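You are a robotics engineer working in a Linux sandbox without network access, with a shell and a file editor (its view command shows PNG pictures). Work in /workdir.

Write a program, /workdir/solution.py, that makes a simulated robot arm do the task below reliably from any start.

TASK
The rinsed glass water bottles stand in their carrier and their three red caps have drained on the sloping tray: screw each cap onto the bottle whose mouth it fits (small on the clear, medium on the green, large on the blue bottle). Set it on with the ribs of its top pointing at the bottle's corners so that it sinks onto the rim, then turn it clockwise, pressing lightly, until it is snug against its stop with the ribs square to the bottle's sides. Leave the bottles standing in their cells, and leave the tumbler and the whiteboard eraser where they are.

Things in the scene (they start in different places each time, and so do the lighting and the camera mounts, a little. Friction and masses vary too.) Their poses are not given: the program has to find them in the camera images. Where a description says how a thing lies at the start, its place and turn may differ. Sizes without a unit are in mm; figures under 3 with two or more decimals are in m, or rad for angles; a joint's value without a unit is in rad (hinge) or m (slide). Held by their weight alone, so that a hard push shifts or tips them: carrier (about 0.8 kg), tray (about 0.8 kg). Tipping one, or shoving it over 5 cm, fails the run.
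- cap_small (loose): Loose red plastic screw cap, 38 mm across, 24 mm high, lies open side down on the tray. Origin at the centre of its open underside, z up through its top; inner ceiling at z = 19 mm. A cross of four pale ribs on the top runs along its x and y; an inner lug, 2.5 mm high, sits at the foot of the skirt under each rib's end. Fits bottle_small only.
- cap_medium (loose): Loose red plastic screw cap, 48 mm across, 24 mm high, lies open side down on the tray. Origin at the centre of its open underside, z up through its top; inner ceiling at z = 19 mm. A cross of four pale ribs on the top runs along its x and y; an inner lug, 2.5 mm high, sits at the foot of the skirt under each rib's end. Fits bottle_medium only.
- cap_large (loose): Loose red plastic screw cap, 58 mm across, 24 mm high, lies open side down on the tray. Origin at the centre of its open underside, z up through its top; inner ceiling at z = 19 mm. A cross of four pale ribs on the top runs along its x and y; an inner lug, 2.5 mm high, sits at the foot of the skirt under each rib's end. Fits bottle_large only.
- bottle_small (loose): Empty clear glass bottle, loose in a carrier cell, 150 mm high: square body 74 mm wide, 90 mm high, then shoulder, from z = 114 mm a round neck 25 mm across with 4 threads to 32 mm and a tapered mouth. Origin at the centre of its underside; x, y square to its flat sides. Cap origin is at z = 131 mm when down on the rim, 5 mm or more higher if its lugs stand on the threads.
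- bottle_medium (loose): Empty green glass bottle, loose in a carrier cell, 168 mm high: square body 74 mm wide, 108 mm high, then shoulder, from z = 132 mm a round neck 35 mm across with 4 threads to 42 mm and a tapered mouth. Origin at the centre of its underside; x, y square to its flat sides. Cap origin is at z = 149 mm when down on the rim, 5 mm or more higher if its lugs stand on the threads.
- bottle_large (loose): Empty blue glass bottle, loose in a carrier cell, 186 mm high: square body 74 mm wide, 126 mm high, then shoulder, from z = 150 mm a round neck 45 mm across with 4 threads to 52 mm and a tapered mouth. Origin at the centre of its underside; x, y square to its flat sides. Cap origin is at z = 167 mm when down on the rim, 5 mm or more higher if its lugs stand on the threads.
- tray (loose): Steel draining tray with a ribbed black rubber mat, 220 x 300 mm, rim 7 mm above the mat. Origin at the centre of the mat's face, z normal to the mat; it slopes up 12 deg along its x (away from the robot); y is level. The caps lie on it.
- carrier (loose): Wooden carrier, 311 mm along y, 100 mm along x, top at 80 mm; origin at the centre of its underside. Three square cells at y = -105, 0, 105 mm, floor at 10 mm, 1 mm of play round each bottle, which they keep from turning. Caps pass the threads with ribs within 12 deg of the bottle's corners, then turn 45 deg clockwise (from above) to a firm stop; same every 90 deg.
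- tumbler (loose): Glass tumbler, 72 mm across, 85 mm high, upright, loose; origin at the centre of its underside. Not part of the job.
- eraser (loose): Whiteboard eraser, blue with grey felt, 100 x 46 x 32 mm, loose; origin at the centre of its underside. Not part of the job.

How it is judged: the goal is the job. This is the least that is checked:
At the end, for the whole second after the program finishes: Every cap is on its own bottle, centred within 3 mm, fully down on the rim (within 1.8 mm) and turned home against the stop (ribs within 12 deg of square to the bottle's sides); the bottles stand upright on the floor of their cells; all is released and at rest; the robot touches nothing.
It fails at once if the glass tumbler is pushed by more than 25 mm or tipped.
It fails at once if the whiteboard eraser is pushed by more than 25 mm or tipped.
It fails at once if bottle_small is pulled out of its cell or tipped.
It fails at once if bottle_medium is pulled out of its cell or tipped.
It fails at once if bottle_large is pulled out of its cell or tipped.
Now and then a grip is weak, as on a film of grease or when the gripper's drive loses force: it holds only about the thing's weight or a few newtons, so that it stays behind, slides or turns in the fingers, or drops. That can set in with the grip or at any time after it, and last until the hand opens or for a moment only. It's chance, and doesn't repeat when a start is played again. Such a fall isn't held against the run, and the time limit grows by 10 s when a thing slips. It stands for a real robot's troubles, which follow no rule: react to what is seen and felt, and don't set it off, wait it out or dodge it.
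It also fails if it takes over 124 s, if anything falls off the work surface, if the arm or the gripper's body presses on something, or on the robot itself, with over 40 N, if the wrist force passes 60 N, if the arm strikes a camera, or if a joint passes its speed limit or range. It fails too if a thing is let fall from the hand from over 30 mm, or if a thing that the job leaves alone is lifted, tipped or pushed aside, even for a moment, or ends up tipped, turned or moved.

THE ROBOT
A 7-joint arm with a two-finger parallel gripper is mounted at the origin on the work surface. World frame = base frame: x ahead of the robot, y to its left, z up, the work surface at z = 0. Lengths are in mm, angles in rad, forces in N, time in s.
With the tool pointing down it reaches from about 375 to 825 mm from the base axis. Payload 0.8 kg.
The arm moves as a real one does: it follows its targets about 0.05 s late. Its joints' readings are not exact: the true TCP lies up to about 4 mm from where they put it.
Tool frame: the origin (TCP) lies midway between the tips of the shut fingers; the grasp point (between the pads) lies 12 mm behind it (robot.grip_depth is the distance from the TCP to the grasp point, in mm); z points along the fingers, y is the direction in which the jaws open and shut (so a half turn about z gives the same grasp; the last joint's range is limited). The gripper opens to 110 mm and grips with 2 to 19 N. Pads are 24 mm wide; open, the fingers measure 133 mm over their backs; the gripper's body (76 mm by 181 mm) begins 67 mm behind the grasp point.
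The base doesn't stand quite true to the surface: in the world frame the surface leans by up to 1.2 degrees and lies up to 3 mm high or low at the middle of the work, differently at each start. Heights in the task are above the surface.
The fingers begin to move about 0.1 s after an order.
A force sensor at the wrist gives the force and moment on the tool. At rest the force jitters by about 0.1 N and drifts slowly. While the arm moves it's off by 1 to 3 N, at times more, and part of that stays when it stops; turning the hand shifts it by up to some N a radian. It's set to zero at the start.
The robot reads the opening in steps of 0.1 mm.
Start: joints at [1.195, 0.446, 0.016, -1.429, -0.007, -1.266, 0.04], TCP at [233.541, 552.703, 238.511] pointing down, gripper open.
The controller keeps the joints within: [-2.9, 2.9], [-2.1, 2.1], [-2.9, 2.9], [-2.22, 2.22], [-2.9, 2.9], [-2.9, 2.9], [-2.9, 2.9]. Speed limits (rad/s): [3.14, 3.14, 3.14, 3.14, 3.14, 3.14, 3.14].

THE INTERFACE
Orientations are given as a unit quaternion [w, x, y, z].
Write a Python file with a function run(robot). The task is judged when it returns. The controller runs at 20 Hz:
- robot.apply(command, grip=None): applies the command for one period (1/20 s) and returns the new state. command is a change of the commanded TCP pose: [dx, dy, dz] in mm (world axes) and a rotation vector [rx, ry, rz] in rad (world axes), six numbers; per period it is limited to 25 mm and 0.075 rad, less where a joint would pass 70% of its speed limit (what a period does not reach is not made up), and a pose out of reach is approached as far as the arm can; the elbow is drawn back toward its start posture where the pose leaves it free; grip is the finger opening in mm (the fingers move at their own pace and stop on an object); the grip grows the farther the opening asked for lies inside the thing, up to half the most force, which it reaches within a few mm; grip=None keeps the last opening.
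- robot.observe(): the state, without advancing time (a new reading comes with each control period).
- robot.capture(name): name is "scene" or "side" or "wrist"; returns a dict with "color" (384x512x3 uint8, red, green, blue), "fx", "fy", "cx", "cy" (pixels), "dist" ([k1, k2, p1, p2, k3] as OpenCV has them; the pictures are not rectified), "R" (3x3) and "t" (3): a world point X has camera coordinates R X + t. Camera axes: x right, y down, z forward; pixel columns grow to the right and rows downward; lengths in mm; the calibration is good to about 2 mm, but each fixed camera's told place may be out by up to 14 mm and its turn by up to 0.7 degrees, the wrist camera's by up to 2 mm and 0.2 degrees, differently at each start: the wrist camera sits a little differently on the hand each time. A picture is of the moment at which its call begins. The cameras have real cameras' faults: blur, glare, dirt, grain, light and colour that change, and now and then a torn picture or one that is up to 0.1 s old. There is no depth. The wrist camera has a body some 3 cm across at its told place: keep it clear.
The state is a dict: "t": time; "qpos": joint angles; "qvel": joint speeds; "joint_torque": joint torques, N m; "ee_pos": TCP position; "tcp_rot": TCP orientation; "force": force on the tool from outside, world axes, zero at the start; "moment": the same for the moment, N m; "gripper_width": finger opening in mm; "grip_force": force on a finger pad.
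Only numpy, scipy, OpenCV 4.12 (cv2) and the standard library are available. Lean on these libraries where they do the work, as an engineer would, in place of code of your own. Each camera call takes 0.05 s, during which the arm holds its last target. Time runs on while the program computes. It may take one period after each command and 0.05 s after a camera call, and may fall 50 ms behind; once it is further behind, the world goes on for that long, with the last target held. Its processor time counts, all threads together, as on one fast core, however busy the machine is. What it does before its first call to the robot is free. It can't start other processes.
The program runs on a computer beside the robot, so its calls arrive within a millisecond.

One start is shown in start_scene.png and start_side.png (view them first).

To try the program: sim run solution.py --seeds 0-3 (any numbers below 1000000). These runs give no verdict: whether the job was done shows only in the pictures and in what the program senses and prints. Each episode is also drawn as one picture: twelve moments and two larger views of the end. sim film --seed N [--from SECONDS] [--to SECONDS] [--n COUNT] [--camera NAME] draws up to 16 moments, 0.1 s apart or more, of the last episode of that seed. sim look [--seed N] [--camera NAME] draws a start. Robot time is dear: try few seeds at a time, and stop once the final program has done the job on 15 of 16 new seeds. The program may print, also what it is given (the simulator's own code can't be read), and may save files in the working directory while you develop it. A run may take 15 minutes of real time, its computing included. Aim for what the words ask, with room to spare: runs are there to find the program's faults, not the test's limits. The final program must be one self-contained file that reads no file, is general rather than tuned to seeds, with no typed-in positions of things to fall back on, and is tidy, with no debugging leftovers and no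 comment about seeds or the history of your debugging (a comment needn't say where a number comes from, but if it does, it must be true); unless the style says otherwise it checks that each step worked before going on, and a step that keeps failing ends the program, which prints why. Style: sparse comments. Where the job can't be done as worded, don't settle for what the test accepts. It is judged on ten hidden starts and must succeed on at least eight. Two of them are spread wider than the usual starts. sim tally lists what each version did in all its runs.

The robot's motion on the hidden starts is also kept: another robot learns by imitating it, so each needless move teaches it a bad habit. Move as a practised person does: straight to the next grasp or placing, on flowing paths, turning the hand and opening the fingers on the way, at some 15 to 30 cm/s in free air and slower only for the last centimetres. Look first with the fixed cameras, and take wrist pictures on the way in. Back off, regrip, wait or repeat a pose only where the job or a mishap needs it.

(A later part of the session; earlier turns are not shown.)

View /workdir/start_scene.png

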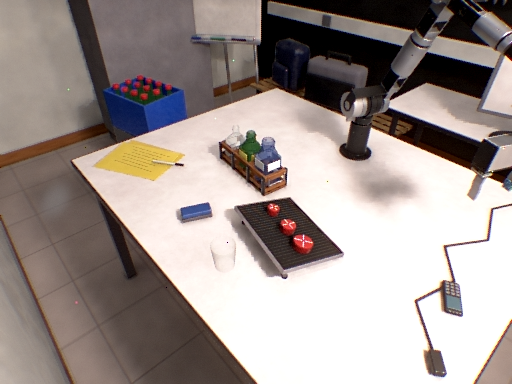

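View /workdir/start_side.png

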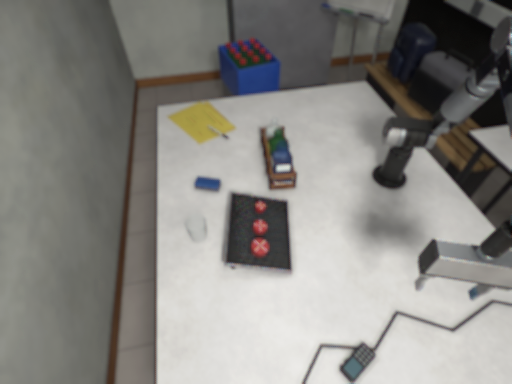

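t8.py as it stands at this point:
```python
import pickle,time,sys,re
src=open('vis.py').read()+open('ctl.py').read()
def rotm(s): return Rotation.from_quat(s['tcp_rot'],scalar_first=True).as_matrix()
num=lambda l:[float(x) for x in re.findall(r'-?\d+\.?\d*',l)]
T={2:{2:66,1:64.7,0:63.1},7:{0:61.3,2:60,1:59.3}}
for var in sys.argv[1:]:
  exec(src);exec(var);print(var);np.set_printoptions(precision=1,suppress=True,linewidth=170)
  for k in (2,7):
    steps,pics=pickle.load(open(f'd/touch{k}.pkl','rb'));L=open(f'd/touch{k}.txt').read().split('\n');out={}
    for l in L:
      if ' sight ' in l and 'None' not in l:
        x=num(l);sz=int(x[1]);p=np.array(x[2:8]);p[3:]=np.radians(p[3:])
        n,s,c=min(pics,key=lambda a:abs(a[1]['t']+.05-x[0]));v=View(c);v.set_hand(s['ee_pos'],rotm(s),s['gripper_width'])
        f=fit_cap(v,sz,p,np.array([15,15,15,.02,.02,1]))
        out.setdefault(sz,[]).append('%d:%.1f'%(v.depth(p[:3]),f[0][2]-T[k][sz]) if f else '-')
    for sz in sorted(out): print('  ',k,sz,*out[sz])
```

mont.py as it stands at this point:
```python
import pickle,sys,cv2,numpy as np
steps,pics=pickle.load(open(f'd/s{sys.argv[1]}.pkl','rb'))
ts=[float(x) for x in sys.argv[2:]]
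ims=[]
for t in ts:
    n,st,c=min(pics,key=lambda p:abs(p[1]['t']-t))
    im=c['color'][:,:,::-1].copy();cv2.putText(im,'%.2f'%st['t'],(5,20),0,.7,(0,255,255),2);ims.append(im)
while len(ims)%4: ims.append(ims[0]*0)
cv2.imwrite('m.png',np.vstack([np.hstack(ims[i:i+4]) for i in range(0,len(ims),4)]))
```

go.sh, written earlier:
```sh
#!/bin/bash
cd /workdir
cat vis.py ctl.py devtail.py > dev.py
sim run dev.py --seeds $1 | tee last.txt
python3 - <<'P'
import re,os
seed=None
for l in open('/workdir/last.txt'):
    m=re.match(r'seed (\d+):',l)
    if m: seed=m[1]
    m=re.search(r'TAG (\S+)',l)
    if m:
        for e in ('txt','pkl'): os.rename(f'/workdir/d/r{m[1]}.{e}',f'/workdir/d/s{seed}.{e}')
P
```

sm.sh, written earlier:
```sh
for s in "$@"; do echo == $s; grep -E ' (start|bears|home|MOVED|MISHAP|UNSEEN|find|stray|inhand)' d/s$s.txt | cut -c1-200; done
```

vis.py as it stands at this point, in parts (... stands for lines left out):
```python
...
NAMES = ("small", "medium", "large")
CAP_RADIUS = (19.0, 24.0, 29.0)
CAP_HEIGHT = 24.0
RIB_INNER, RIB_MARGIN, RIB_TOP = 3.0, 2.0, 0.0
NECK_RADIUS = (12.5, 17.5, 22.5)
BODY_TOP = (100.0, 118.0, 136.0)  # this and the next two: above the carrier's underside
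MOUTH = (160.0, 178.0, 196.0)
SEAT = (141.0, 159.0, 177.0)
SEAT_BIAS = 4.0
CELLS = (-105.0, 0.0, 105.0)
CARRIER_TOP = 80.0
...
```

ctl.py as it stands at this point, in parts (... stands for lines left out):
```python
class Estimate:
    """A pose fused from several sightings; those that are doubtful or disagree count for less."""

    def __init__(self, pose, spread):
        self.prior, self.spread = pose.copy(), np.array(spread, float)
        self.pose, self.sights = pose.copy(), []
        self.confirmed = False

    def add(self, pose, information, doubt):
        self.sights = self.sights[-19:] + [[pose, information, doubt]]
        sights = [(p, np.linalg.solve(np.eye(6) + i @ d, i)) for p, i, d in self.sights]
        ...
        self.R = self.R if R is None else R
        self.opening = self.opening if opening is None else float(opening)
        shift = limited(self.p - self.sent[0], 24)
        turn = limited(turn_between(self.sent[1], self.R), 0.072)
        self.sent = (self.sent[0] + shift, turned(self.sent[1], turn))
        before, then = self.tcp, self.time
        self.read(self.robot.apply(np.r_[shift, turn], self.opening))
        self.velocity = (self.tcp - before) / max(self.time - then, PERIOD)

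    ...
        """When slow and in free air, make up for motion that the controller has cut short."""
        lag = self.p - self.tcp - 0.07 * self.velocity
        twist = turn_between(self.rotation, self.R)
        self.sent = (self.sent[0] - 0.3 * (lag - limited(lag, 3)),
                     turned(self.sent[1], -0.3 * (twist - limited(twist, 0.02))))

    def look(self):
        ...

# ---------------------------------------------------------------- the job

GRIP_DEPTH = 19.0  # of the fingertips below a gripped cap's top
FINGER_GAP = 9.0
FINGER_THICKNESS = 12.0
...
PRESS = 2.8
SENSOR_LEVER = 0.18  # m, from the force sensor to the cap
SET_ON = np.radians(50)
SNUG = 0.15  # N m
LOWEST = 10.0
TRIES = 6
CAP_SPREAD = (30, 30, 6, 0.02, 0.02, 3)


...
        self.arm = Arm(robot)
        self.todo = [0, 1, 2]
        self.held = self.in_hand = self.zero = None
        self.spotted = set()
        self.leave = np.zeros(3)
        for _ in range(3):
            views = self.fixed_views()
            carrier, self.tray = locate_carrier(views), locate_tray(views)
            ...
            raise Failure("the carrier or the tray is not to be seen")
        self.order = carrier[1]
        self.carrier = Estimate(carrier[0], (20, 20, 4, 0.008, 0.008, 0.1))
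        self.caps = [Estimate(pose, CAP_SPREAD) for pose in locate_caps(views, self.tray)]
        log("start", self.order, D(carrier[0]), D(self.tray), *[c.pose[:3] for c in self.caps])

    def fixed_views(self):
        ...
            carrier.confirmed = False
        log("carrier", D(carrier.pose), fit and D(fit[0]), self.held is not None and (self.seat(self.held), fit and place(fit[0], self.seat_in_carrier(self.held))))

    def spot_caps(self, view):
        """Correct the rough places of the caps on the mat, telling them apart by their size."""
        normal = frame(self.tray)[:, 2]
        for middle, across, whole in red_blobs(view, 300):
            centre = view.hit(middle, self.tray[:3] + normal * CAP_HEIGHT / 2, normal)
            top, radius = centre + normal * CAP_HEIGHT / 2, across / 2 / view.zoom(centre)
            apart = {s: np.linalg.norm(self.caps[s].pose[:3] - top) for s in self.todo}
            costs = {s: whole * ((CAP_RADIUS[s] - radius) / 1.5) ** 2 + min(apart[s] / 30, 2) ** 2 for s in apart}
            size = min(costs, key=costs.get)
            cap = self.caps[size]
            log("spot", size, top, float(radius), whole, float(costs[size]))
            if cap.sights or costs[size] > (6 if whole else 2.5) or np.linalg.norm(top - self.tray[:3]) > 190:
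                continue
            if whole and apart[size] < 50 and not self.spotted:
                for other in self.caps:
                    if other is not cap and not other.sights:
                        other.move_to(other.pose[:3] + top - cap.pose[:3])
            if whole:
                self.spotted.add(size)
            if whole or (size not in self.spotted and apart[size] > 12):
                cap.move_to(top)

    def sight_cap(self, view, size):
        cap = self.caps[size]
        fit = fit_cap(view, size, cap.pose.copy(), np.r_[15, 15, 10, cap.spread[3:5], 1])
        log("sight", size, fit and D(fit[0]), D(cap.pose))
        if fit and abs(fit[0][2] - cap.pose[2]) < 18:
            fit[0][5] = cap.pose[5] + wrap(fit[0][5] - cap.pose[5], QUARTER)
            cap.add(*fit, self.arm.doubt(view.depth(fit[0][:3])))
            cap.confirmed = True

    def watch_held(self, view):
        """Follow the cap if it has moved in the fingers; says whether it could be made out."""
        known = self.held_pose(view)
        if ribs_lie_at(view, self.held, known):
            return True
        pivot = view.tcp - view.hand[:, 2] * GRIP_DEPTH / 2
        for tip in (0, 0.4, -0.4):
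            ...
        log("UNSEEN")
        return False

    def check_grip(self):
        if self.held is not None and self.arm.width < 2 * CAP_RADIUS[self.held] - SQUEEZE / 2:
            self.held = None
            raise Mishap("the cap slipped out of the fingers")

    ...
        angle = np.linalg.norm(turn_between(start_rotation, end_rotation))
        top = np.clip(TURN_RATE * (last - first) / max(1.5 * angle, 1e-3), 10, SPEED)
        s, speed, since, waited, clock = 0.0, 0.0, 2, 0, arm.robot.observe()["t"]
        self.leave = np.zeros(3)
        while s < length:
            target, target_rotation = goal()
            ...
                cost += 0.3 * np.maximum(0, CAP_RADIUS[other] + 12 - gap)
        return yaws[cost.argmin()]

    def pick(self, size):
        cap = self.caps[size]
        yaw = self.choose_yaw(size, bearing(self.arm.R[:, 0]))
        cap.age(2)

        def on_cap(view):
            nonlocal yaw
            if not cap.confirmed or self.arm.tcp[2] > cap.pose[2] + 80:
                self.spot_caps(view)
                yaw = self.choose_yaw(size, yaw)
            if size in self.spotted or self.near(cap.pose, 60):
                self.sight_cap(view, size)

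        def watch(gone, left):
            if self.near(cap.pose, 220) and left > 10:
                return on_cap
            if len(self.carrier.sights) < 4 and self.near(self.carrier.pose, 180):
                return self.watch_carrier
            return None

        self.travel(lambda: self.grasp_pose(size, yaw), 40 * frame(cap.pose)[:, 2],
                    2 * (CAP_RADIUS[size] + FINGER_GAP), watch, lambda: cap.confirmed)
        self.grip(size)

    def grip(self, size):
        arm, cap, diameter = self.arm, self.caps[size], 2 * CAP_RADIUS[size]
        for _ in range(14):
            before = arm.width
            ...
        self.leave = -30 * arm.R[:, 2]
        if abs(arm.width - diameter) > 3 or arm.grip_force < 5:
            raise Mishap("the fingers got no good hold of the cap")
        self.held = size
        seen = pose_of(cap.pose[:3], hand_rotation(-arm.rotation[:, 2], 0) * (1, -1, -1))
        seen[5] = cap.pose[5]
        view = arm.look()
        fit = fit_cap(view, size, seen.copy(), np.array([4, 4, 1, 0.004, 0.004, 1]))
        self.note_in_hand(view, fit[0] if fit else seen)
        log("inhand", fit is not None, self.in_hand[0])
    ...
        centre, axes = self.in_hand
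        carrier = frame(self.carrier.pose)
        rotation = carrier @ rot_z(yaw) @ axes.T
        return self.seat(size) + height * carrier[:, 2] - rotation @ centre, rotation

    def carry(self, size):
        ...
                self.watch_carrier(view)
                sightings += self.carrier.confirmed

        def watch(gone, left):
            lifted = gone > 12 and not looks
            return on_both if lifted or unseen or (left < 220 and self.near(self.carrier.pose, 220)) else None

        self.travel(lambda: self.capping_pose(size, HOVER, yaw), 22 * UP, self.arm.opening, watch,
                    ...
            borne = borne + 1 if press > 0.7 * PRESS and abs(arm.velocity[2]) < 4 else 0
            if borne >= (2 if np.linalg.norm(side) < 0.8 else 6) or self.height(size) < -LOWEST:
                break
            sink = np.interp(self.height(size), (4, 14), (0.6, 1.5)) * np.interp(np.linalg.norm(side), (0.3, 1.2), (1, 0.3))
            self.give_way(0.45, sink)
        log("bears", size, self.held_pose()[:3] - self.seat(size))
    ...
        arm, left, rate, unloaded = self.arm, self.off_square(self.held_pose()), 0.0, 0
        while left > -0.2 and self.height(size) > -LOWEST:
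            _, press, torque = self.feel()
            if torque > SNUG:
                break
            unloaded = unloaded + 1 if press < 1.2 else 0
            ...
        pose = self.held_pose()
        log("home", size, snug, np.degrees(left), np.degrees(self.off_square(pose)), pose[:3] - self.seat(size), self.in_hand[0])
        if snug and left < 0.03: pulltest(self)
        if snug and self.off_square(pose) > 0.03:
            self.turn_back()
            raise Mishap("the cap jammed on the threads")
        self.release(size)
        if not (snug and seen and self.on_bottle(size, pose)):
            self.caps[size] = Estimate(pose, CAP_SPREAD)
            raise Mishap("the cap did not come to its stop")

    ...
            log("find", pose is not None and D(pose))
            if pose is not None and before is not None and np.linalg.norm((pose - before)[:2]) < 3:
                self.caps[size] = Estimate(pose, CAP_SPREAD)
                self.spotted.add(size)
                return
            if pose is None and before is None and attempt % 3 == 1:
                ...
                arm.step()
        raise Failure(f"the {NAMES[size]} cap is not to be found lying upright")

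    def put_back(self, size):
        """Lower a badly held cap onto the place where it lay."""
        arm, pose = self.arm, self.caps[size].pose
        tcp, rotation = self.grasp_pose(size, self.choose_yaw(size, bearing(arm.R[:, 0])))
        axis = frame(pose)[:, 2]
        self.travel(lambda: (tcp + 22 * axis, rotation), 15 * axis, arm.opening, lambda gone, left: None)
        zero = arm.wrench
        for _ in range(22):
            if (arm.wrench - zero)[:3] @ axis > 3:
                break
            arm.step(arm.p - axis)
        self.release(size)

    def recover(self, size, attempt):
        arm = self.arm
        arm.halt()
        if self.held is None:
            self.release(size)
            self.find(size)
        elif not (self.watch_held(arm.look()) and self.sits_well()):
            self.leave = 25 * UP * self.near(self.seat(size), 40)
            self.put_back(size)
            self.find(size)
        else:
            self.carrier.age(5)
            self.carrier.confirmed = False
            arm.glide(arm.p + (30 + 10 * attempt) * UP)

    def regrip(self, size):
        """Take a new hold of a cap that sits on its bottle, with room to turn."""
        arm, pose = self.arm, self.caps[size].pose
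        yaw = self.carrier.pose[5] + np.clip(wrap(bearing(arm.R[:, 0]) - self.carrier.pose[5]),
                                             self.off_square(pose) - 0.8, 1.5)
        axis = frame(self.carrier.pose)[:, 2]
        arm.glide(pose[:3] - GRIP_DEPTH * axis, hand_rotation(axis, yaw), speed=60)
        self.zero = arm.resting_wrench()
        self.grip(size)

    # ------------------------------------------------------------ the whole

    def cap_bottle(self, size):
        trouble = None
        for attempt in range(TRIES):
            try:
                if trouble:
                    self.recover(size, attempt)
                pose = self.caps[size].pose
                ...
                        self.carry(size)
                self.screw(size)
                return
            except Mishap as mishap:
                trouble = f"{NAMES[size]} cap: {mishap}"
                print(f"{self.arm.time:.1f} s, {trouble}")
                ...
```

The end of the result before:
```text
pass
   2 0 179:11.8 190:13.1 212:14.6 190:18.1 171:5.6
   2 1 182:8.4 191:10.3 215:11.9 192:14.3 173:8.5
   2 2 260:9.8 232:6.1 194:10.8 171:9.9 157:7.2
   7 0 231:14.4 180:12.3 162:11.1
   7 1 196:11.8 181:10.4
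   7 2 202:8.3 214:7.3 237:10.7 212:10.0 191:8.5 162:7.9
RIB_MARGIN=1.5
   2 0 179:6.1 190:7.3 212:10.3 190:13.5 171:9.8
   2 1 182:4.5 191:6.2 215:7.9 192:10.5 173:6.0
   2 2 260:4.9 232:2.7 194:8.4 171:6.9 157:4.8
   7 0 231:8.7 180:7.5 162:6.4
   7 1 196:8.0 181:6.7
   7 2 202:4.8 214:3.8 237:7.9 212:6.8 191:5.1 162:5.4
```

```bash
cd /workdir; python3 t8.py "RIB_INNER=4" "RIB_INNER=4;RIB_MARGIN=1.5" "RIB_INNER=4;RIB_MARGIN=1.5;_r=cap_rim;cap_rim=lambda v,s,p,i,r,c:_r(v,s,p,i,r,c if c>10 else 4)"
```

```text
RIB_INNER=4
   2 0 179:1.7 190:2.9 212:6.5 190:8.8 171:5.3
   2 1 182:1.2 191:2.8 215:4.8 192:8.0 173:2.2
   2 2 260:1.7 232:2.8 194:3.8 171:4.0 157:2.3
   7 0 231:3.5 180:3.5 162:3.2
   7 1 196:4.4 181:3.6
   7 2 202:2.0 214:0.6 237:3.9 212:3.5 191:2.2 162:3.1
RIB_INNER=4;RIB_MARGIN=1.5
   2 0 179:-2.0 190:-1.2 212:4.2 190:5.1 171:2.4
   2 1 182:-1.8 191:-0.3 215:2.5 192:5.2 173:-0.4
   2 2 260:-1.4 232:-1.2 194:3.0 171:1.5 157:0.3
   7 0 231:-1.7 180:0.3 162:-0.3
   7 1 196:0.9 181:1.0
   7 2 202:-0.3 214:-2.0 237:1.7 212:1.0 191:-0.3 162:0.5
RIB_INNER=4;RIB_MARGIN=1.5;_r=cap_rim;cap_rim=lambda v,s,p,i,r,c:_r(v,s,p,i,r,c if c>10 else 4)
   2 0 179:-1.9 190:-1.1 212:4.1 190:5.2 171:2.3
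   2 1 182:-2.2 191:-0.8 215:0.7 192:4.9 173:0.3
   2 2 260:-1.2 232:-1.0 194:3.4 171:1.8 157:0.2
   7 0 231:-1.2 180:0.1 162:-0.1
   7 1 196:1.0 181:0.9
   7 2 202:-0.4 214:-2.3 237:1.8 212:1.1 191:-0.0 162:0.6
```

```bash
cd /workdir; sed -i 's/= 3.0, 2.0, 0.0/= 4.0, 1.5, 0.0/' vis.py; awk '$1>10 && $1<19' d/s5.txt | cut -c1-170; python3 mont.py 5 12.6 12.9 13.4 13.65 15.55 16.2 17 18.15; python3 - <<'E'
import pickle,numpy as np
np.set_printoptions(precision=1,suppress=True,linewidth=200)
steps,pics=pickle.load(open('/workdir/d/s5.pkl','rb'))
for s,c,g in steps:
    if 12.3<s['t']<13.3: print(round(s['t'],2),s['ee_pos'],g,s['gripper_width'],round(s['grip_force'],1),s['force'])
E
```

View /workdir/m.png

```text
10.86 spot 2 [525.1 -89.1  68.3] 27.39 True 5.15
11.11 spot 1 [ 514.3 -160.6   67.6] 14.62 False 4.00
11.11 spot 1 [523.5 -90.1  68. ] 24.87 True 0.83
11.11 sight 1 [524.3 -87.9  70.2  -1.2 -12.2   2.9] [523.5 -90.1  68.   -1.3 -11.9  -6. ]
11.36 spot 1 [ 514.5 -180.1   68.1] 31.41 False 4.00
11.36 spot 2 [527.6 -89.6  68.9] 21.77 False 0.01
11.36 sight 1 None [524.1 -88.7  69.1  -1.3 -12.    2.9]
11.61 sight 1 [524.  -91.3  67.   -0.7 -12.    3.1] [524.1 -88.7  69.1  -1.3 -12.    2.9]
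11.86 sight 1 [524.1 -92.6  64.9  -1.2 -11.2   3.7] [524.  -90.1  68.3  -1.2 -12.    3. ]
12.06 sight 1 [524.3 -92.7  63.3  -1.  -11.    3.7] [523.9 -92.3  66.4  -1.3 -11.8   3.4]
12.61 grip 1 47.41 9.50
12.66 inhand True [  0.8   1.1 -17.6]
12.96 MISHAP medium cap: the cap slipped out of the fingers
13.46 find False
13.61 find False
13.71 stray [ 540. -180.   55.]
15.61 find [ 528.8 -192.2  113.4   -0.5  -11.9  -27.7]
15.76 find [ 528.8 -192.2  113.3   -0.6  -12.2  -27.8]
15.86 spot 1 [522.4 -97.2  67.9] 24.97 True 4.42
15.86 spot 2 [ 516.3 -190.4   68.7] 29.06 True 4.00
15.86 sight 1 [522.6 -97.5  66.4  -0.4 -12.    3.6] [522.4 -97.2  67.9  -0.6 -12.2 -27.8]
16.06 spot 1 [ 523.9 -100.5   68.3] 22.64 False 0.01
16.06 spot 2 [ 516.5 -189.7   68.7] 28.61 True 0.07
16.06 sight 1 [522.7 -97.   65.5  -0.3 -11.9   2.9] [522.7 -97.7  66.9  -0.6 -12.2   3.6]
16.26 spot 1 [526.7 -95.7  68.8] 20.44 False 0.03
16.26 spot 2 [ 516.2 -188.4   68.6] 28.59 True 0.08
16.26 sight 1 None [522.7 -97.4  66.3  -0.5 -12.1   3.3]
16.46 sight 1 [522.8 -95.6  66.1  -0.4 -12.2   4.1] [522.7 -97.4  66.3  -0.5 -12.1   3.3]
16.66 sight 1 [522.4 -94.7  64.3  -0.3 -11.7   3.6] [522.7 -97.1  66.5  -0.4 -12.    3.5]
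16.86 sight 1 [522.8 -94.3  66.1  -0.7 -12.2   4.1] [522.7 -96.7  66.1  -0.4 -12.    3.6]
17.06 sight 1 [522.6 -93.8  64.1  -0.7 -11.7   4. ] [522.6 -96.5  66.   -0.4 -11.9   3.7]
17.26 sight 1 [522.7 -93.3  63.9  -0.8 -11.9   4.3] [522.6 -96.1  65.6  -0.4 -11.8   3.8]
17.46 sight 1 [522.8 -92.9  63.4  -0.7 -11.    3.7] [522.6 -95.6  65.2  -0.4 -11.8   3.9]
18.16 grip 1 47.41 9.50
18.21 inhand True [  2.5   1.  -17.8]
12.31 [527.5 -92.4  47.5] 36.0 66.0 0.0 [ 0.   0.3 -0.3]
12.36 [527.5 -92.4  47.2] 36.0 66.0 0.0 [ 0.2 -0.1 -0.1]
12.41 [527.6 -92.4  47.1] 36.0 62.92 0.0 [ 0.1 -0.2  0.2]
12.46 [527.6 -92.4  47.1] 36.0 57.2 0.0 [ 0.2 -0.1  0. ]
12.51 [527.6 -92.3  47.1] 36.0 50.6 0.0 [ 0.1 -0.2  0. ]
12.56 [527.6 -92.3  47.1] 36.0 47.410000000000004 9.5 [-0.3 -0.2  0.6]
12.61 [527.6 -92.3  47.1] 36.0 47.410000000000004 9.5 [-0.7  0.3  1.3]
12.71 [527.6 -92.3  47. ] 36.0 47.410000000000004 9.5 [-0.7  0.6  2.7]
12.76 [527.2 -92.4  47.2] 36.0 47.629999999999995 4.0 [ 0.9 -0.1 -0.5]
12.81 [526.1 -92.2  48.3] 36.0 47.85 1.1 [ 0.6 -0.2 -0.7]
12.86 [525.2 -92.   51.3] 36.0 47.85 0.9 [ 0.8  0.2 -0.9]
12.91 [524.3 -91.8  55.6] 36.0 47.74 0.9 [ 0.4 -0.4 -1.5]
12.96 [522.5 -91.   61.5] 36.0 41.800000000000004 0.0 [ 0.1 -1.7 -1.8]
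13.01 [521.  -90.7  69.7] 36.0 38.06 0.0 [-1.3 -0.7  0.9]
13.06 [520.9 -90.9  75.2] 36.0 36.74 0.0 [0.  0.4 1.4]
13.11 [520.8 -91.1  76.5] 36.0 36.3 0.0 [0.3 0.  0.1]
13.16 [520.7 -91.2  76.4] 66.0 36.08 0.0 [ 0.4  0.1 -0.3]
13.21 [520.6 -91.2  76.4] 66.0 36.08 0.0 [ 0.4 -0.1 -0.5]
13.26 [520.6 -91.3  76.4] 66.0 39.160000000000004 0.0 [ 0.2 -0.1 -0.3]
```

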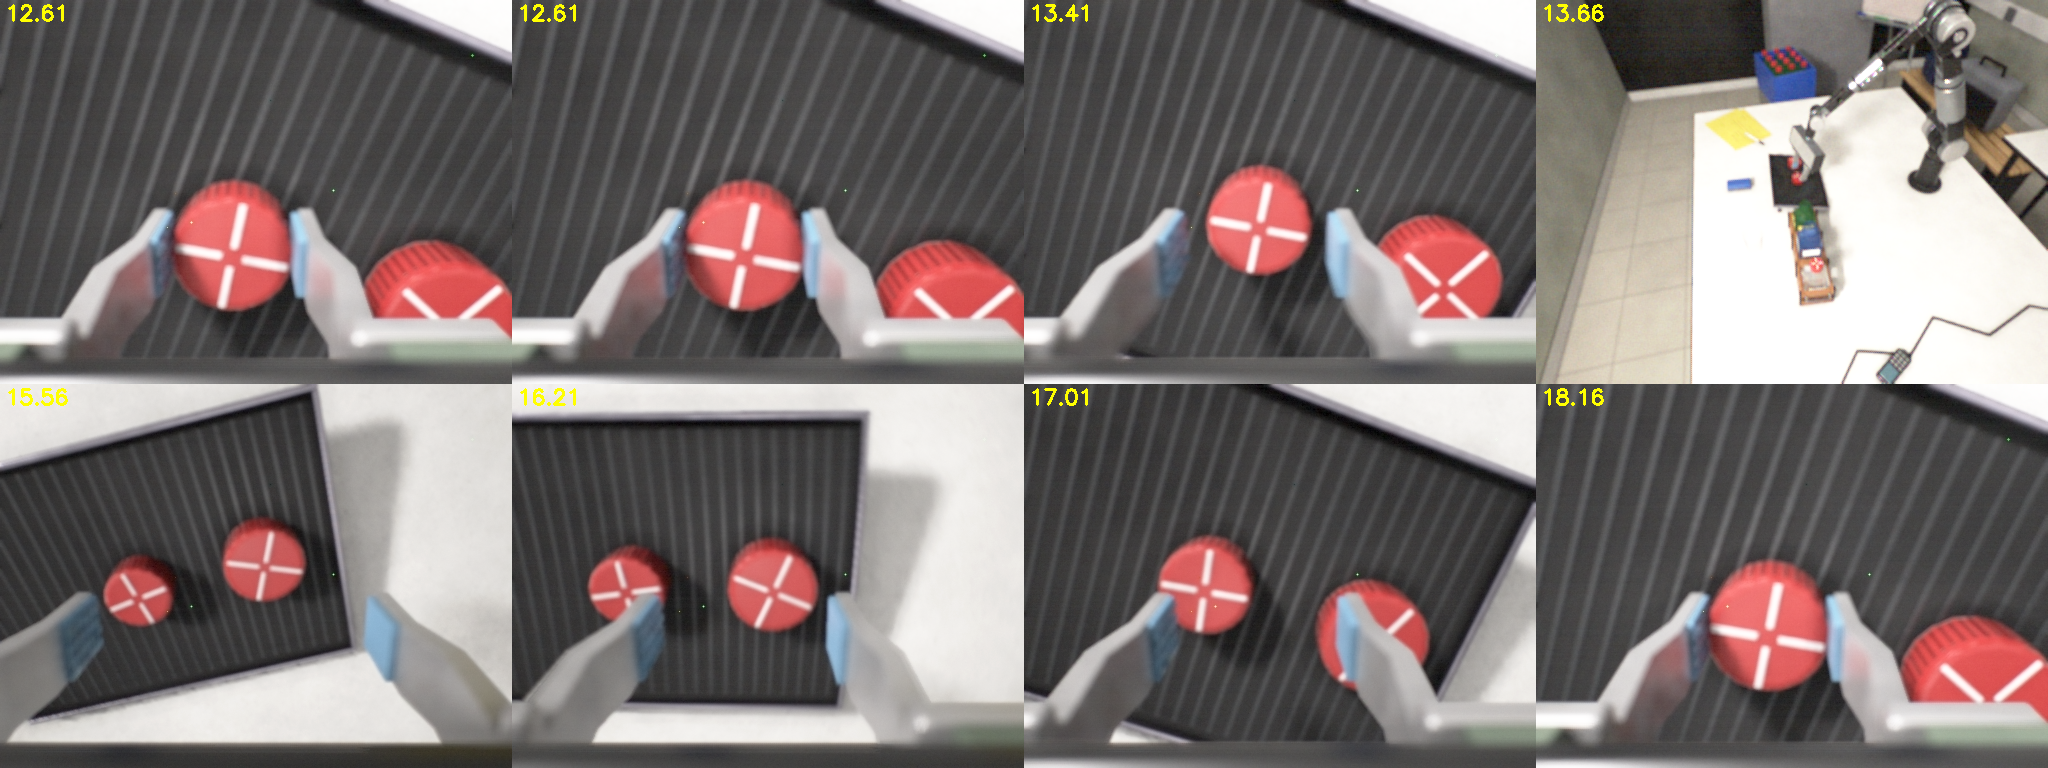

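```bash
cd /workdir; python3 - <<'E'
s=open('ctl.py').read()
def sub(a,b,new):
    global s
    i=s.index(a);j=s.index(b,i);s=s[:i]+new+s[j:]
def rep(a,b):
    global s
    assert a in s,a
    s=s.replace(a,b)
sub("    def spot_caps(self","    def sight_cap",'''    def spot_caps(self, view):
        """Look for caps on the mat that the wrist camera has not made out yet."""
        normal, fits = frame(self.tray)[:, 2], 0
        for middle, across, whole in red_blobs(view, 300):
            top = view.hit(middle, self.tray[:3] + normal * CAP_HEIGHT / 2, normal) + normal * CAP_HEIGHT / 2
            apart = {s: np.linalg.norm(self.caps[s].pose[:3] - top) for s in self.todo}
            nearest = min(apart, key=apart.get)
            if (self.caps[nearest].confirmed and apart[nearest] < 40) or np.linalg.norm(top - self.tray[:3]) > 190:
                continue
            if not whole:
                if 14 < apart[nearest] < 45:
                    self.caps[nearest].move_to(top)
                continue
            radius = across / 2 / view.zoom(top)
            unknown = [s for s in self.todo if not self.caps[s].confirmed]
            for size in sorted(unknown, key=lambda s: abs(CAP_RADIUS[s] - radius) + min(apart[s], 60) / 15):
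                fits += 1
                fit = fits <= 3 and fit_cap(view, size, np.r_[top, self.tray[3:]], SIGHT_SPREAD)
                log("spot", size, top, float(radius), fit and D(fit[0]))
                if fit and abs(fit[0][2] - top[2]) < 0.08 * view.depth(top):
                    self.identify(size, nearest, fit[0])
                    self.caps[size].add(*fit, self.arm.doubt(view.depth(top)))
                    break

    def identify(self, size, nearest, pose):
        """Put a cap where it was seen, and correct the fixed cameras' guesses for the others."""
        if not self.caps[nearest].confirmed:
            self.caps[size], self.caps[nearest] = self.caps[nearest], self.caps[size]
        shift = np.r_[(pose - self.caps[size].pose)[:2], 0]
        if np.linalg.norm(shift) < 50 and not any(cap.confirmed for cap in self.caps):
            self.tray[:3] += shift
            for cap in self.caps:
                cap.move_to(cap.pose[:3] + shift)
        self.caps[size] = Estimate(np.r_[pose[:3], self.tray[3:5], pose[5]], CAP_SPREAD, confirmed=True)

''')
rep("fit_cap(view, size, cap.pose.copy(), np.r_[15, 15, 10, cap.spread[3:5], 1])","fit_cap(view, size, cap.pose.copy(), SIGHT_SPREAD)")
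rep("""        if fit and abs(fit[0][2] - cap.pose[2]) < 18:""","""        if fit and abs(fit[0][2] - cap.pose[2]) < 0.08 * view.depth(cap.pose[:3]):""")
rep("""            cap.confirmed = True

    def watch_held""","""            cap.confirmed = True
            return True
        return False

    def watch_held""")
rep("def __init__(self, pose, spread):","def __init__(self, pose, spread, confirmed=False):")
rep("        self.confirmed = False\n\n    def add","        self.confirmed = confirmed\n\n    def add")
rep("        self.spotted = set()\n","")
rep("                self.spotted.add(size)\n","")
s=s.replace("Estimate(pose, CAP_SPREAD)\n","Estimate(pose, CAP_SPREAD, confirmed=True)\n")
rep("CAP_SPREAD = (30, 30, 6, 0.02, 0.02, 3)","CAP_SPREAD = np.array([30, 30, 12, 0.015, 0.015, 3])\nSIGHT_SPREAD = np.array([15, 15, 20, 0.02, 0.02, 1])")
sub("    def pick(self","    def grip(self",'''    def pick(self, size):
        yaw, sightings = self.choose_yaw(size, bearing(self.arm.R[:, 0])), 0
        self.caps[size].age(3)

        def on_caps(view):
            nonlocal yaw, sightings
            if not all(self.caps[s].confirmed for s in self.todo):
                self.spot_caps(view)
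            cap = self.caps[size]
            if cap.confirmed or self.near(cap.pose, 50):
                sightings += self.sight_cap(view, size)
            if self.arm.tcp[2] > cap.pose[2] + 70:
                yaw = self.choose_yaw(size, yaw)

        def watch(gone, left):
            if self.near(self.caps[size].pose, 220) and left > 10:
                return on_caps
            if len(self.carrier.sights) < 4 and self.near(self.carrier.pose, 180):
                return self.watch_carrier
            return None

        self.travel(lambda: self.grasp_pose(size, yaw), 40 * frame(self.caps[size].pose)[:, 2],
                    2 * (CAP_RADIUS[size] + FINGER_GAP), watch, lambda: sightings > 0)
        self.grip(size)

''')
rep("np.array([4, 4, 1, 0.004, 0.004, 1])","np.array([4, 4, 2, 0.004, 0.004, 1])")
rep("GRIP_DEPTH = 19.0","GRIP_DEPTH = 18.0")
rep("SNUG = 0.15  # N m","SNUG = (0.11, 0.135, 0.16)  # N m\nWEAK = 4.0")
rep("torque > SNUG:","torque > SNUG[size]:");rep("> SNUG\n","> SNUG[size]\n")
rep("self.off_square(pose) > 0.03:","(self.off_square(pose) > 0.06 or np.linalg.norm((pose - self.carrier.pose)[3:5]) > 0.11):")
rep("""        turn = limited(turn_between(self.sent[1], self.R), 0.072)
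""","""        turn = limited(turn_between(self.sent[1], self.R), 0.072)
        swing = wrap(bearing(self.sent[0] + shift) - bearing(self.sent[0]))
        turn[2] = np.clip(turn[2], swing - 0.085, swing + 0.085)  # the last joint undoes the base's swing
""")
rep("limited(lag, 3)","limited(lag, 5)");rep("limited(twist, 0.02)","limited(twist, 0.03)")
rep("""        def watch(gone, left):
            lifted""","""        def watch(gone, left):
            if gone < 30 and self.weak > 1:
                raise Mishap("the grip went weak")
            lifted""")
rep("""    def check_grip(self):
""","""    def check_grip(self):
        self.weak = self.weak + 1 if self.held is not None and self.arm.grip_force < WEAK else 0
""")
rep("        self.leave = np.zeros(3)\n        for _ in range(3):","        self.leave, self.weak = np.zeros(3), 0\n        for _ in range(3):")
rep("        self.held = size\n","        self.held, self.weak = size, 0\n")
rep("(4, 14), (0.6, 1.5)","(4, 12), (0.5, 1.5)")
sub("    def put_back(self","    # ------------------------------------------------------------ the whole",'''    def put_back(self, size):
        """Lower a badly held cap onto the place where it lay."""
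        arm, pose = self.arm, self.caps[size].pose
        tcp, rotation = self.grasp_pose(size, bearing(arm.R[:, 0]))
        axis = frame(pose)[:, 2]
        if np.linalg.norm(arm.p - tcp) > 45:
            tcp, rotation = self.grasp_pose(size, self.choose_yaw(size, bearing(arm.R[:, 0])))
            self.leave = 25 * UP * self.near(self.seat(size), 40)
            self.travel(lambda: (tcp + 22 * axis, rotation), 15 * axis, arm.opening, lambda gone, left: None)
        zero = arm.wrench
        while np.linalg.norm(tcp - arm.p) > 0.1 and (arm.wrench - zero)[:3] @ axis < 4:
            arm.step(arm.p + limited(tcp - arm.p, 1.5))

    def recover(self, size):
        arm = self.arm
        arm.halt()
        if self.held is not None:
            if self.weak < 2 and self.watch_held(arm.look()) and self.sits_well():
                self.carrier.age(5)
                self.carrier.confirmed = False
                self.leave = max(HOVER - self.height(size), 5) * UP
                return
            if not self.on_bottle(size, self.held_pose()):
                self.put_back(size)
        self.release(size)
        self.find(size)

    def over(self, size):
        """Whether the open fingers can close in on the cap from where they are."""
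        pose = self.caps[size].pose
        offset = (pose[:3] - self.arm.p) @ self.arm.R
        return self.caps[size].confirmed and np.hypot(*offset[:2]) < 8 and offset[2] < 30

    def regrip(self, size):
        """Take a new hold of the cap; on its bottle, with room to turn."""
        arm, pose = self.arm, self.caps[size].pose
        yaw = bearing(arm.R[:, 0])
        if self.on_bottle(size, pose):
            pose[3:5] = self.carrier.pose[3:5]
            yaw = self.carrier.pose[5] + max(wrap(yaw - self.carrier.pose[5]), self.off_square(pose) - 0.8)
        arm.glide(*self.grasp_pose(size, yaw), speed=60)
        self.zero = arm.resting_wrench()
        self.grip(size)

''')
sub("        for attempt in range(TRIES):","            except Mishap",'''        for _ in range(TRIES):
            try:
                if trouble:
                    self.recover(size)
                if self.held is not None:
                    self.carry(size)
                else:
                    self.regrip(size) if self.over(size) else self.pick(size)
                    if not self.on_bottle(size, self.held_pose()):
                        self.carry(size)
                self.screw(size)
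                return
''')
rep("return self.seat(size) + height * carrier[:, 2]","return self.seat(size) + devoff(self) + height * carrier[:, 2]")
open('ctl.py','w').write(s)
E
sed -i 's/SEAT_BIAS = 4.0/SEAT_BIAS = 2.5/' vis.py
sed -i 's/^exec(open/def devoff(job): return np.array(DEV.get("off",{}).get(len(job.todo),(0,0,0)))\nexec(open/' devtail.py
echo "DEV={'pull':1,'yaw':{3:-0.45},'off':{2:(3,-3,0),1:(0,6,0)}}" > devcfg.py
./go.sh 6-7 | grep -v -E 'drawn|TAG|printed'; sh sm.sh 6 7;  grep -E ' (give|bears|home)' d/s7.txt | cut -c1-100 | awk 'NR%2==0'
```

```text
seed 6: ran (47.46 s, 0.06 s of it while the program computed)
  peaks (forces smoothed over 0.04 s; joint_speed as a share of its limit): {'wrist_N': 8.01, 'joint_speed': 0.46}
    8.3 s, large cap: the cap did not come to its stop
    14.5 s, large cap: the cap did not come to its stop
    16.6 s, large cap: the cap did not come to its stop
    All three caps are screwed home.
seed 7: ran (36.05 s, 0.05 s of it while the program computed)
  peaks (forces smoothed over 0.04 s; joint_speed as a share of its limit): {'wrist_N': 8.52, 'joint_speed': 0.65}
    8.4 s, small cap: the cap did not come to its stop
    28.6 s, medium cap: the cap caught on the bottle's mouth
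    All three caps are screwed home.
2 run
== 6
0.21 start (1, 0, 2) [ 485.3 -227.3    0.     0.     0.    -4. ] [514.  308.   45.   -2.5 -11.7 -12. ] [522.6 322.   70.7] [502.6 237.   70.3] [542.6 397.   71.5]
2.81 inhand True [ -0.5   0.8 -16.8]
6.51 bears 2 [ 1.  -0.3  9.4]
8.11 home 2 False -11.65 -11.09 [ 2.6 -1.   8.7] [ -0.5   0.8 -16.8]
8.31 MISHAP large cap: the cap did not come to its stop
8.46 find [ 491.1 -127.2  213.3   -0.1    1.  -104.4]
8.61 find [ 490.8 -127.   212.8    0.5    1.  -104.5]
9.26 inhand True [  0.1   0.7 -17.6]
14.26 bears 2 [ 0.4  0.4 -2.3]
14.31 MOVED [  0.4   0.8 -26.9] [0.1 1.4 0. ] 9.50
14.31 home 2 False -11.96 -11.92 [0.7 0.1 7.1] [  0.4   0.8 -26.9]
14.51 MISHAP large cap: the cap did not come to its stop
14.66 find [ 490.4 -126.7  212.2    0.9    2.4 -104.7]
14.81 find [ 490.3 -126.7  212.1    0.5    3.1 -104.5]
15.46 inhand True [  1.2   0.9 -19.2]
16.31 bears 2 [0.1 0.  6.2]
16.36 home 2 False -12.03 -12.03 [0.1 0.  6.2] [  1.2   0.9 -19.2]
16.56 MISHAP large cap: the cap did not come to its stop
16.71 find [ 490.3 -126.7  211.7    0.5    1.7 -104.7]
16.86 find [ 490.6 -126.9  212.3    0.2    1.  -104.8]
18.56 inhand True [ -0.    0.8 -19.5]
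18.96 bears 2 [ 2.2 -0.8  7.6]
21.76 home 2 True -2.99 -2.29 [ 1.6 -0.6  1.6] [ -0.    0.8 -19.5]
22.41 pull [ 0.3 -2.3  0.6 -3.4  2.  -6.8  4.  -7.1]
26.11 inhand True [  2.1   0.8 -15.7]
31.06 bears 1 [ 1.9 -1.2  0.8]
32.76 home 1 True -3.91 -3.33 [ 0.8 -0.7  1. ] [  2.1   0.8 -15.7]
33.41 pull [ 0.1  3.5  0.9 -1.9  2.7 -4.1  4.7 -4.4]
38.06 inhand True [  1.9   0.9 -16.9]
42.76 bears 0 [1.3 2.  2.8]
44.36 home 0 True -4.75 -4.15 [0.6 0.7 3. ] [  1.9   0.9 -16.9]
45.01 pull [ 0.6 -2.1  1.7 -4.8  4.1 -4.8  5.9 -4.4]
== 7
0.20 start (0, 2, 1) [438.4 264.    0.    0.    0.   -8. ] [518.  -77.   45.    4.9 -11.   24. ] [483.8   0.4  69.6] [ 553.8 -149.6   70.2] [513.8 -69.6  69.4]
3.85 inhand True [  0.2  -0.6 -16.8]
6.60 bears 0 [-0.5  0.1  6.7]
8.20 home 0 False -11.66 -11.10 [-1.1 -0.   5.8] [  0.2  -0.6 -16.8]
8.40 MISHAP small cap: the cap did not come to its stop
8.55 find [438.8 161.3 174.8   0.3  -0.8 -25.1]
8.70 find [439.3 161.1 175.5   0.   -0.5 -37.1]
9.45 inhand True [  1.8  -0.2 -15. ]
9.60 bears 0 [ 0.6 -0.5  2.9]
11.10 home 0 True -4.79 -4.15 [ 0.7 -1.   2.9] [  1.8  -0.2 -15. ]
11.75 pull [ 0.   2.1  0.4 -2.2  2.2 -4.6  3.8 -4.8]
14.90 inhand True [  1.6  -0.5 -16.2]
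18.85 bears 2 [-1.7 -1.6  2.5]
20.40 home 2 True -4.18 -3.47 [-1.5 -0.6  2.9] [  1.6  -0.5 -16.2]
21.05 pull [ 0.3 -6.3  0.9 -7.5  2.7 -7.6  4.8 -8. ]
24.95 inhand True [  0.5  -0.4 -16.6]
28.60 bears 1 [-2.   6.7 23. ]
28.60 MISHAP medium cap: the cap caught on the bottle's mouth
31.35 bears 1 [-1.8 -1.   3.2]
32.95 home 1 True -4.85 -4.20 [-2.  -0.7  3.5] [  0.5  -0.4 -16.6]
33.60 pull [ 0.1 -3.8  0.3 -6.1  2.5 -6.9  4.7 -6.7]
5.75 give 24.09 [-0.4  0.3 26.7] [-0.1 -0.5 -2.2] [0.1 0. ] 0.66 -2 9.50
5.85 give 24.17 [-0.5  0.2 23.6] [ 0.1 -0.4 -2.1] [ 0. -0.] 1.16 6 9.50
5.95 give 24.14 [-0.7  0.  20.4] [ 0.3 -0.2 -1.8] [ 0.1 -0. ] 0.07 -11 9.50
6.05 give 24.13 [-0.8 -0.1 17.2] [ 0.3 -0.1 -1.7] [ 0.1 -0. ] -0.14 4 9.50
6.15 give 24.12 [-0.8 -0.1 14.2] [ 0.3 -0.  -1.7] [ 0. -0.] 0.21 6 9.50
6.25 give 24.11 [-0.8 -0.1 11.2] [ 0.4 -0.  -1.6] [-0. -0.] 0.73 -6 9.50
6.35 give 24.11 [-0.9 -0.1  8.3] [ 0.4 -0.  -1.3] [0. 0.] 0.72 -7 9.50
6.45 give 24.11 [-0.5 -0.   6.8] [-0.  -0.1 -0.9] [-1.4  0.3] 7.28 1 9.50
6.55 give 24.11 [-0.2  0.1  6.6] [-1.4 -0.1  0.1] [-1.2 -0.3] 8.44 -4 9.50
6.60 bears 0 [-0.5  0.1  6.7]
6.70 give 23.43 [-0.9 -0.1  6.9] [-1.1 -0.1  0.7] [ 0.1 -0.2] 5.12 3 9.50
6.80 give 21.03 [-1.  -0.1  7. ] [-1.  -0.1  1. ] [-0.1 -0. ] 5.43 22 9.50
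6.90 give 17.00 [-1.5  0.2  7. ] [-0.5 -0.5  1.3] [ 0.1 -0.2] 3.38 12 9.50
7.00 give 11.93 [-2.2  0.2  7.3] [ 0.3 -0.5  1. ] [0. 0.] 0.66 -14 9.50
7.10 give 6.97 [-2.6 -0.1  7.4] [ 0.7 -0.2  0.6] [ 0.2 -0.1] 0.87 -12 9.50
7.20 give 3.35 [-2.8 -0.3  7.1] [ 0.9 -0.   0.6] [0.4 0. ] 0.89 -4 9.50
7.30 give 0.98 [-2.8 -0.3  7. ] [ 1.  -0.   0.4] [0.3 0.1] 1.47 -6 9.50
7.40 give -0.66 [-2.8 -0.3  7. ] [1.1 0.  0.2] [ 0.4 -0. ] -0.09 -6 9.50
7.50 give -2.13 [-2.6 -0.4  7. ] [ 1.1  0.2 -0.1] [0.3 0. ] 0.28 -6 9.50
7.60 give -3.61 [-2.3 -0.7  6.9] [ 0.7  0.4 -0.3] [ 0.2 -0. ] 0.69 10 9.50
7.70 give -4.94 [-2.  -0.4  6.7] [ 0.4  0.1 -0.5] [ 0.1 -0.1] 0.50 -1 9.50
7.80 give -6.29 [-1.6 -0.1  6.6] [ 0.1 -0.2 -0.6] [ 0.1 -0. ] 0.86 -10 9.50
7.90 give -7.65 [-1.4  0.   6.3] [-0.1 -0.3 -0.6] [0.  0.1] 1.89 -3 9.50
8.00 give -9.03 [-1.3  0.   6. ] [-0.2 -0.3 -0.4] [-0.3  0.2] 4.49 -6 9.50
8.10 give -10.41 [-1.2 -0.   5.9] [-0.4 -0.2 -0. ] [0.1 0.2] 4.49 -9 9.50
8.20 home 0 False -11.66 -11.10 [-1.1 -0.   5.8] [  0.2  -0.6 -16.8]
9.55 give 44.71 [ 0.6 -0.5  2.9] [ 0.1 -0.  -0.9] [-0.7 -0.5] 2.87 -12 9.50
9.60 bears 0 [ 0.6 -0.5  2.9]
9.70 give 44.02 [ 0.4 -0.5  2.9] [-0.1 -0.2 -0.9] [ 0.2 -0.1] 2.31 -13 9.50
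9.80 give 41.69 [ 0.4 -0.5  2.9] [-0.1 -0.2 -1. ] [ 0.2 -0.5] 1.88 -3 9.50
9.90 give 37.60 [-0.1 -0.5  3.1] [ 0.5 -0.4 -1.4] [ 0.3 -0.4] -0.42 -12 9.50
10.00 give 32.50 [-0.6 -0.9  3.1] [ 1.1 -0.1 -1.7] [0.8 0.1] 0.38 -10 9.50
10.10 give 27.34 [-0.6 -1.3  2.9] [ 1.7  0.4 -1.6] [1.4 0.3] 4.34 1 9.50
10.20 give 22.16 [-0.8 -1.4  3. ] [ 2.4  0.6 -0.6] [0.9 0.2] 0.73 2 9.50
10.30 give 17.01 [-0.6 -1.4  2.9] [ 2.6  0.7 -0.8] [0.5 0.1] 3.34 -1 9.50
10.40 give 11.84 [-0.4 -1.4  2.9] [ 2.6  0.7 -0.7] [0.1 0.1] 4.82 -4 9.50
10.50 give 6.90 [-0.5 -1.4  2.9] [ 2.7  0.8 -0.5] [0.4 0.1] 3.11 -2 9.50
10.60 give 3.30 [-0.5 -1.5  2.9] [ 2.8  0.8 -0.4] [ 0.2 -0.1] 3.03 -13 9.50
10.70 give 0.94 [-0.6 -1.5  2.9] [ 2.9  0.8 -0.3] [0.3 0. ] 2.71 -11 9.50
10.80 give -0.65 [-0.4 -1.5  2.9] [ 2.9  0.8 -0.4] [0.4 0.3] 1.73 26 9.50
10.90 give -2.08 [ 0.2 -1.2  2.9] [ 2.3  0.6 -0.4] [-0.7 -0.3] 3.46 21 9.50
11.00 give -3.47 [ 0.6 -1.   2.9] [ 1.6  0.3 -0.4] [-1.3 -0.5] 3.66 63 9.50
11.10 home 0 True -4.79 -4.15 [ 0.7 -1.   2.9] [  1.8  -0.2 -15. ]
17.40 give 49.59 [ 2.  -1.3 28.6] [ 0.7 -1.7 -3.4] [-0.  0.] 0.01 -2 9.50
17.50 give 49.59 [ 1.7 -1.4 25.5] [ 0.9 -1.6 -3.4] [ 0. -0.] -1.65 0 9.50
17.60 give 49.59 [ 1.5 -1.5 22.2] [ 1.1 -1.5 -3.1] [-0.  0.] -0.55 5 9.50
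17.70 give 49.59 [ 1.5 -1.5 19.1] [ 1.2 -1.5 -2.9] [-0.  -0.1] -0.60 10 9.50
17.80 give 49.59 [ 1.4 -1.6 16. ] [ 1.3 -1.4 -2.9] [-0.5 -0.1] -0.09 9 9.50
17.90 give 49.61 [ 1.  -1.3 13.6] [ 1.1 -1.5 -2.2] [-0.9 -0.1] 0.31 8 9.50
18.00 give 49.60 [ 0.1 -1.6 11.8] [ 1.3 -1.5 -1.8] [-0.9 -0.2] 0.35 -7 9.50
18.10 give 49.60 [-0.3 -1.7 10.6] [ 1.1 -1.4 -2.4] [-0.4  0. ] -0.52 0 9.50
18.20 give 49.59 [-0.2 -1.6  8.8] [ 0.8 -1.5 -3. ] [0.1 0.1] 0.94 7 9.50
18.30 give 49.58 [-0.7 -1.6  6.4] [ 1.  -1.5 -2.3] [-1.2  0.2] -0.32 -8 9.50
18.40 give 49.60 [-1.6 -1.7  4.9] [ 1.3 -1.3 -1.6] [-0.2  0.1] -0.25 10 9.50
18.50 give 49.59 [-1.6 -1.7  4.2] [ 1.3 -1.3 -2. ] [-0.2  0.1] -0.15 3 9.50
18.60 give 49.59 [-1.6 -1.7  3.1] [ 1.2 -1.4 -2. ] [-0.2  0. ] -0.77 8 9.50
18.70 give 49.59 [-1.6 -1.6  2.5] [ 1.  -1.4 -2.3] [-1.2 -0.4] 3.00 -4 9.50
18.80 give 49.58 [-1.7 -1.6  2.5] [ 0.  -1.8 -2.1] [-0.8 -0.6] 5.91 5 9.50
18.85 bears 2 [-1.7 -1.6  2.5]
18.95 give 49.04 [-2.3 -1.9  2.5] [ 0.5 -1.7 -0.2] [1.  0.4] 4.55 -2 9.50
19.05 give 46.62 [-3.2 -2.5  2.5] [ 2.  -0.8 -0.1] [1.3 0.4] 1.28 10 9.50
19.15 give 42.46 [-3.6 -2.4  2.6] [ 3.  -0.4 -0.3] [1.6 1.5] 2.38 32 9.50
19.25 give 37.36 [-3.1 -2.2  2.6] [ 3.2  0.  -0.4] [1.4 0.8] 3.41 38 9.50
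19.35 give 32.18 [-2.7 -2.   2.5] [ 3.3  0.2 -0.3] [0.1 0.5] 3.82 7 9.50
19.45 give 27.02 [-2.8 -1.9  2.6] [ 3.4  0.2 -0.2] [0.1 0.4] 3.62 11 9.50
19.55 give 21.86 [-2.7 -1.8  2.6] [ 3.4  0.3 -0.2] [0.4 0.4] 3.14 13 9.50
19.65 give 16.70 [-2.7 -1.7  2.7] [ 3.5  0.3 -0.1] [0.3 0.4] 3.51 8 9.50
19.75 give 11.54 [-2.5 -1.6  2.7] [ 3.5  0.3 -0.1] [0.5 0.5] 4.00 10 9.50
19.85 give 6.66 [-2.5 -1.4  2.7] [3.6 0.3 0. ] [0.2 0.4] 3.29 6 9.50
19.95 give 3.13 [-2.4 -1.3  2.7] [3.6 0.3 0.1] [0.2 0.2] 3.77 11 9.50
20.05 give 0.83 [-2.4 -1.3  2.8] [3.6 0.4 0.1] [0.5 0.3] 2.90 6 9.50
20.15 give -0.77 [-2.2 -1.2  2.8] [3.6 0.4 0.1] [ 0.1 -0.1] 2.50 20 9.50
20.25 give -2.17 [-1.8 -1.   2.8] [ 3.2  0.  -0. ] [-0.3 -0.2] 1.20 38 9.50
20.35 give -3.47 [-1.5 -0.6  2.9] [ 2.8 -0.4 -0.4] [-0.8 -0.8] 0.63 195 9.50
28.15 give 49.64 [-1.1  7.3 29.3] [ 0.8 -1.3 -2.9] [-0. -0.] -0.01 -14 9.50
28.25 give 49.67 [-1.1  7.6 26.9] [ 0.8 -1.7 -3.6] [0. 0.] 0.26 -6 9.50
28.35 give 49.67 [-1.4  7.4 23.5] [ 1.1 -1.5 -3.2] [0. 0.] 0.34 -10 9.50
28.45 give 49.70 [-0.9  7.7 22.8] [ 0.4 -2.2 -0.4] [-0.2 -0.7] 8.57 -11 9.50
28.55 give 49.75 [-1.7  7.  22.9] [ 1.6 -1.5  0.4] [0.9 0.5] 8.02 4 9.50
28.60 bears 1 [-2.   6.7 23. ]
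29.55 give 49.62 [-0.7  6.9 27. ] [ 1.1 -1.  -2.3] [0.1 0.1] -0.19 -2 9.50
29.65 give 49.63 [-0.7  7.  24. ] [ 1.1 -1.  -2.2] [0.1 0.1] -0.16 11 9.50
29.75 give 49.63 [-0.2  6.9 21.3] [ 0.7 -1.  -2.6] [ 0.5 -0.9] 4.11 13 9.50
29.85 give 49.57 [ 0.1  5.8 19.8] [ 0.7 -0.8 -1. ] [ 0.5 -0.8] 2.39 13 9.50
29.95 give 49.58 [-0.3  4.7 18.9] [ 1.3 -0.6 -0.6] [ 0.  -1.5] 2.03 13 9.50
30.05 give 49.60 [-0.5  3.7 18. ] [ 1.5 -0.7  0.1] [ 0.1 -1.3] 1.59 4 9.50
30.15 give 49.62 [-0.6  2.8 17.3] [ 1.7 -0.9  0.2] [ 0.  -1.1] 1.12 10 9.50
30.25 give 49.63 [-0.6  2.1 16.5] [ 1.7 -1.   0.4] [-0.  -1.1] 1.55 8 9.50
30.35 give 49.65 [-0.7  1.4 16. ] [ 1.8 -1.2  0.8] [-0.  -0.9] 0.24 5 9.50
30.45 give 49.66 [-0.9  0.8 15.2] [ 1.9 -1.2 -0.1] [-0.3 -0.6] 0.63 -13 9.50
30.55 give 49.67 [-1.2  0.4 13.9] [ 2.  -1.2 -1.1] [-0.5 -0.6] -0.05 3 9.50
30.65 give 49.67 [-1.4  0.1 12.2] [ 1.9 -1.2 -1.4] [-0.3 -0.3] -0.17 -5 9.50
30.75 give 49.67 [-1.3 -0.1 10. ] [ 1.6 -1.1 -1.9] [ 0.1 -1. ] 0.03 -2 9.50
30.85 give 49.64 [-1.4 -0.8  7.6] [ 1.7 -1.  -0.9] [-0.2 -0.1] -0.16 -5 9.50
30.95 give 49.65 [-1.5 -0.9  5.8] [ 1.7 -1.  -0.9] [-0.2  0. ] -0.61 5 9.50
31.05 give 49.65 [-1.5 -0.9  4.1] [ 1.8 -1.  -0.6] [-0.1  0. ] -0.18 -2 9.50
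31.15 give 49.65 [-1.5 -0.9  3.4] [ 1.5 -1.  -0.8] [-1.1 -0.5] 2.87 1 9.50
31.25 give 49.65 [-1.6 -0.9  3.3] [ 0.6 -1.4 -0.5] [-1.3 -0.7] 6.66 0 9.50
31.35 give 49.64 [-1.8 -1.   3.2] [-0.2 -1.9  0.2] [-0.5 -0.4] 7.24 4 9.50
31.40 give 49.62 [-1.9 -1.1  3.2] [-0.1 -1.9  0.5] [0.4 0.1] 6.29 11 9.50
31.50 give 48.14 [-2.3 -1.4  3.2] [ 0.5 -1.5  0.9] [0.8 0.3] 4.17 4 9.50
31.60 give 44.82 [-3.1 -1.8  3.3] [ 1.6 -0.9  0.9] [1.1 1. ] 0.92 -6 9.50
31.70 give 40.02 [-3.6 -2.3  3.1] [2.7 0.1 1. ] [1.1 1.1] 4.57 7 9.50
31.80 give 34.87 [-3.5 -2.1  3.1] [3.  0.4 1.2] [0.6 0.9] 3.93 -8 9.50
31.90 give 29.70 [-3.4 -2.   3.2] [3.1 0.6 1.3] [-0.1  0.4] 3.34 1 9.50
32.00 give 24.54 [-3.5 -1.9  3.2] [3.2 0.7 1.4] [-0.1  0.5] 2.94 9 9.50
32.10 give 19.38 [-3.5 -1.8  3.2] [3.2 0.7 1.4] [0.3 0.6] 4.54 12 9.50
32.20 give 14.22 [-3.4 -1.6  3.3] [3.2 0.8 1.5] [0.4 0.5] 2.81 -6 9.50
32.30 give 9.09 [-3.3 -1.5  3.3] [3.2 0.8 1.4] [0.1 0.5] 3.68 -1 9.50
32.40 give 4.78 [-3.2 -1.4  3.4] [3.2 0.9 1.6] [-0.   0.4] 3.97 -10 9.50
32.50 give 1.91 [-3.2 -1.3  3.4] [3.2 0.9 1.7] [0.3 0.4] 3.33 -1 9.50
32.60 give 0.02 [-3.2 -1.3  3.4] [3.3 1.  1.7] [0.4 0.2] 2.38 10 9.50
32.70 give -1.45 [-2.9 -1.2  3.4] [3.1 0.9 1.6] [ 0.3 -0.3] 1.57 22 9.50
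32.80 give -2.84 [-2.5 -1.   3.5] [2.8 0.6 1.4] [ 0.2 -0.4] 0.80 73 9.50
32.90 give -4.20 [-2.  -0.7  3.5] [2.4 0.3 1. ] [ 1.  -0.1] -0.28 158 9.50
```

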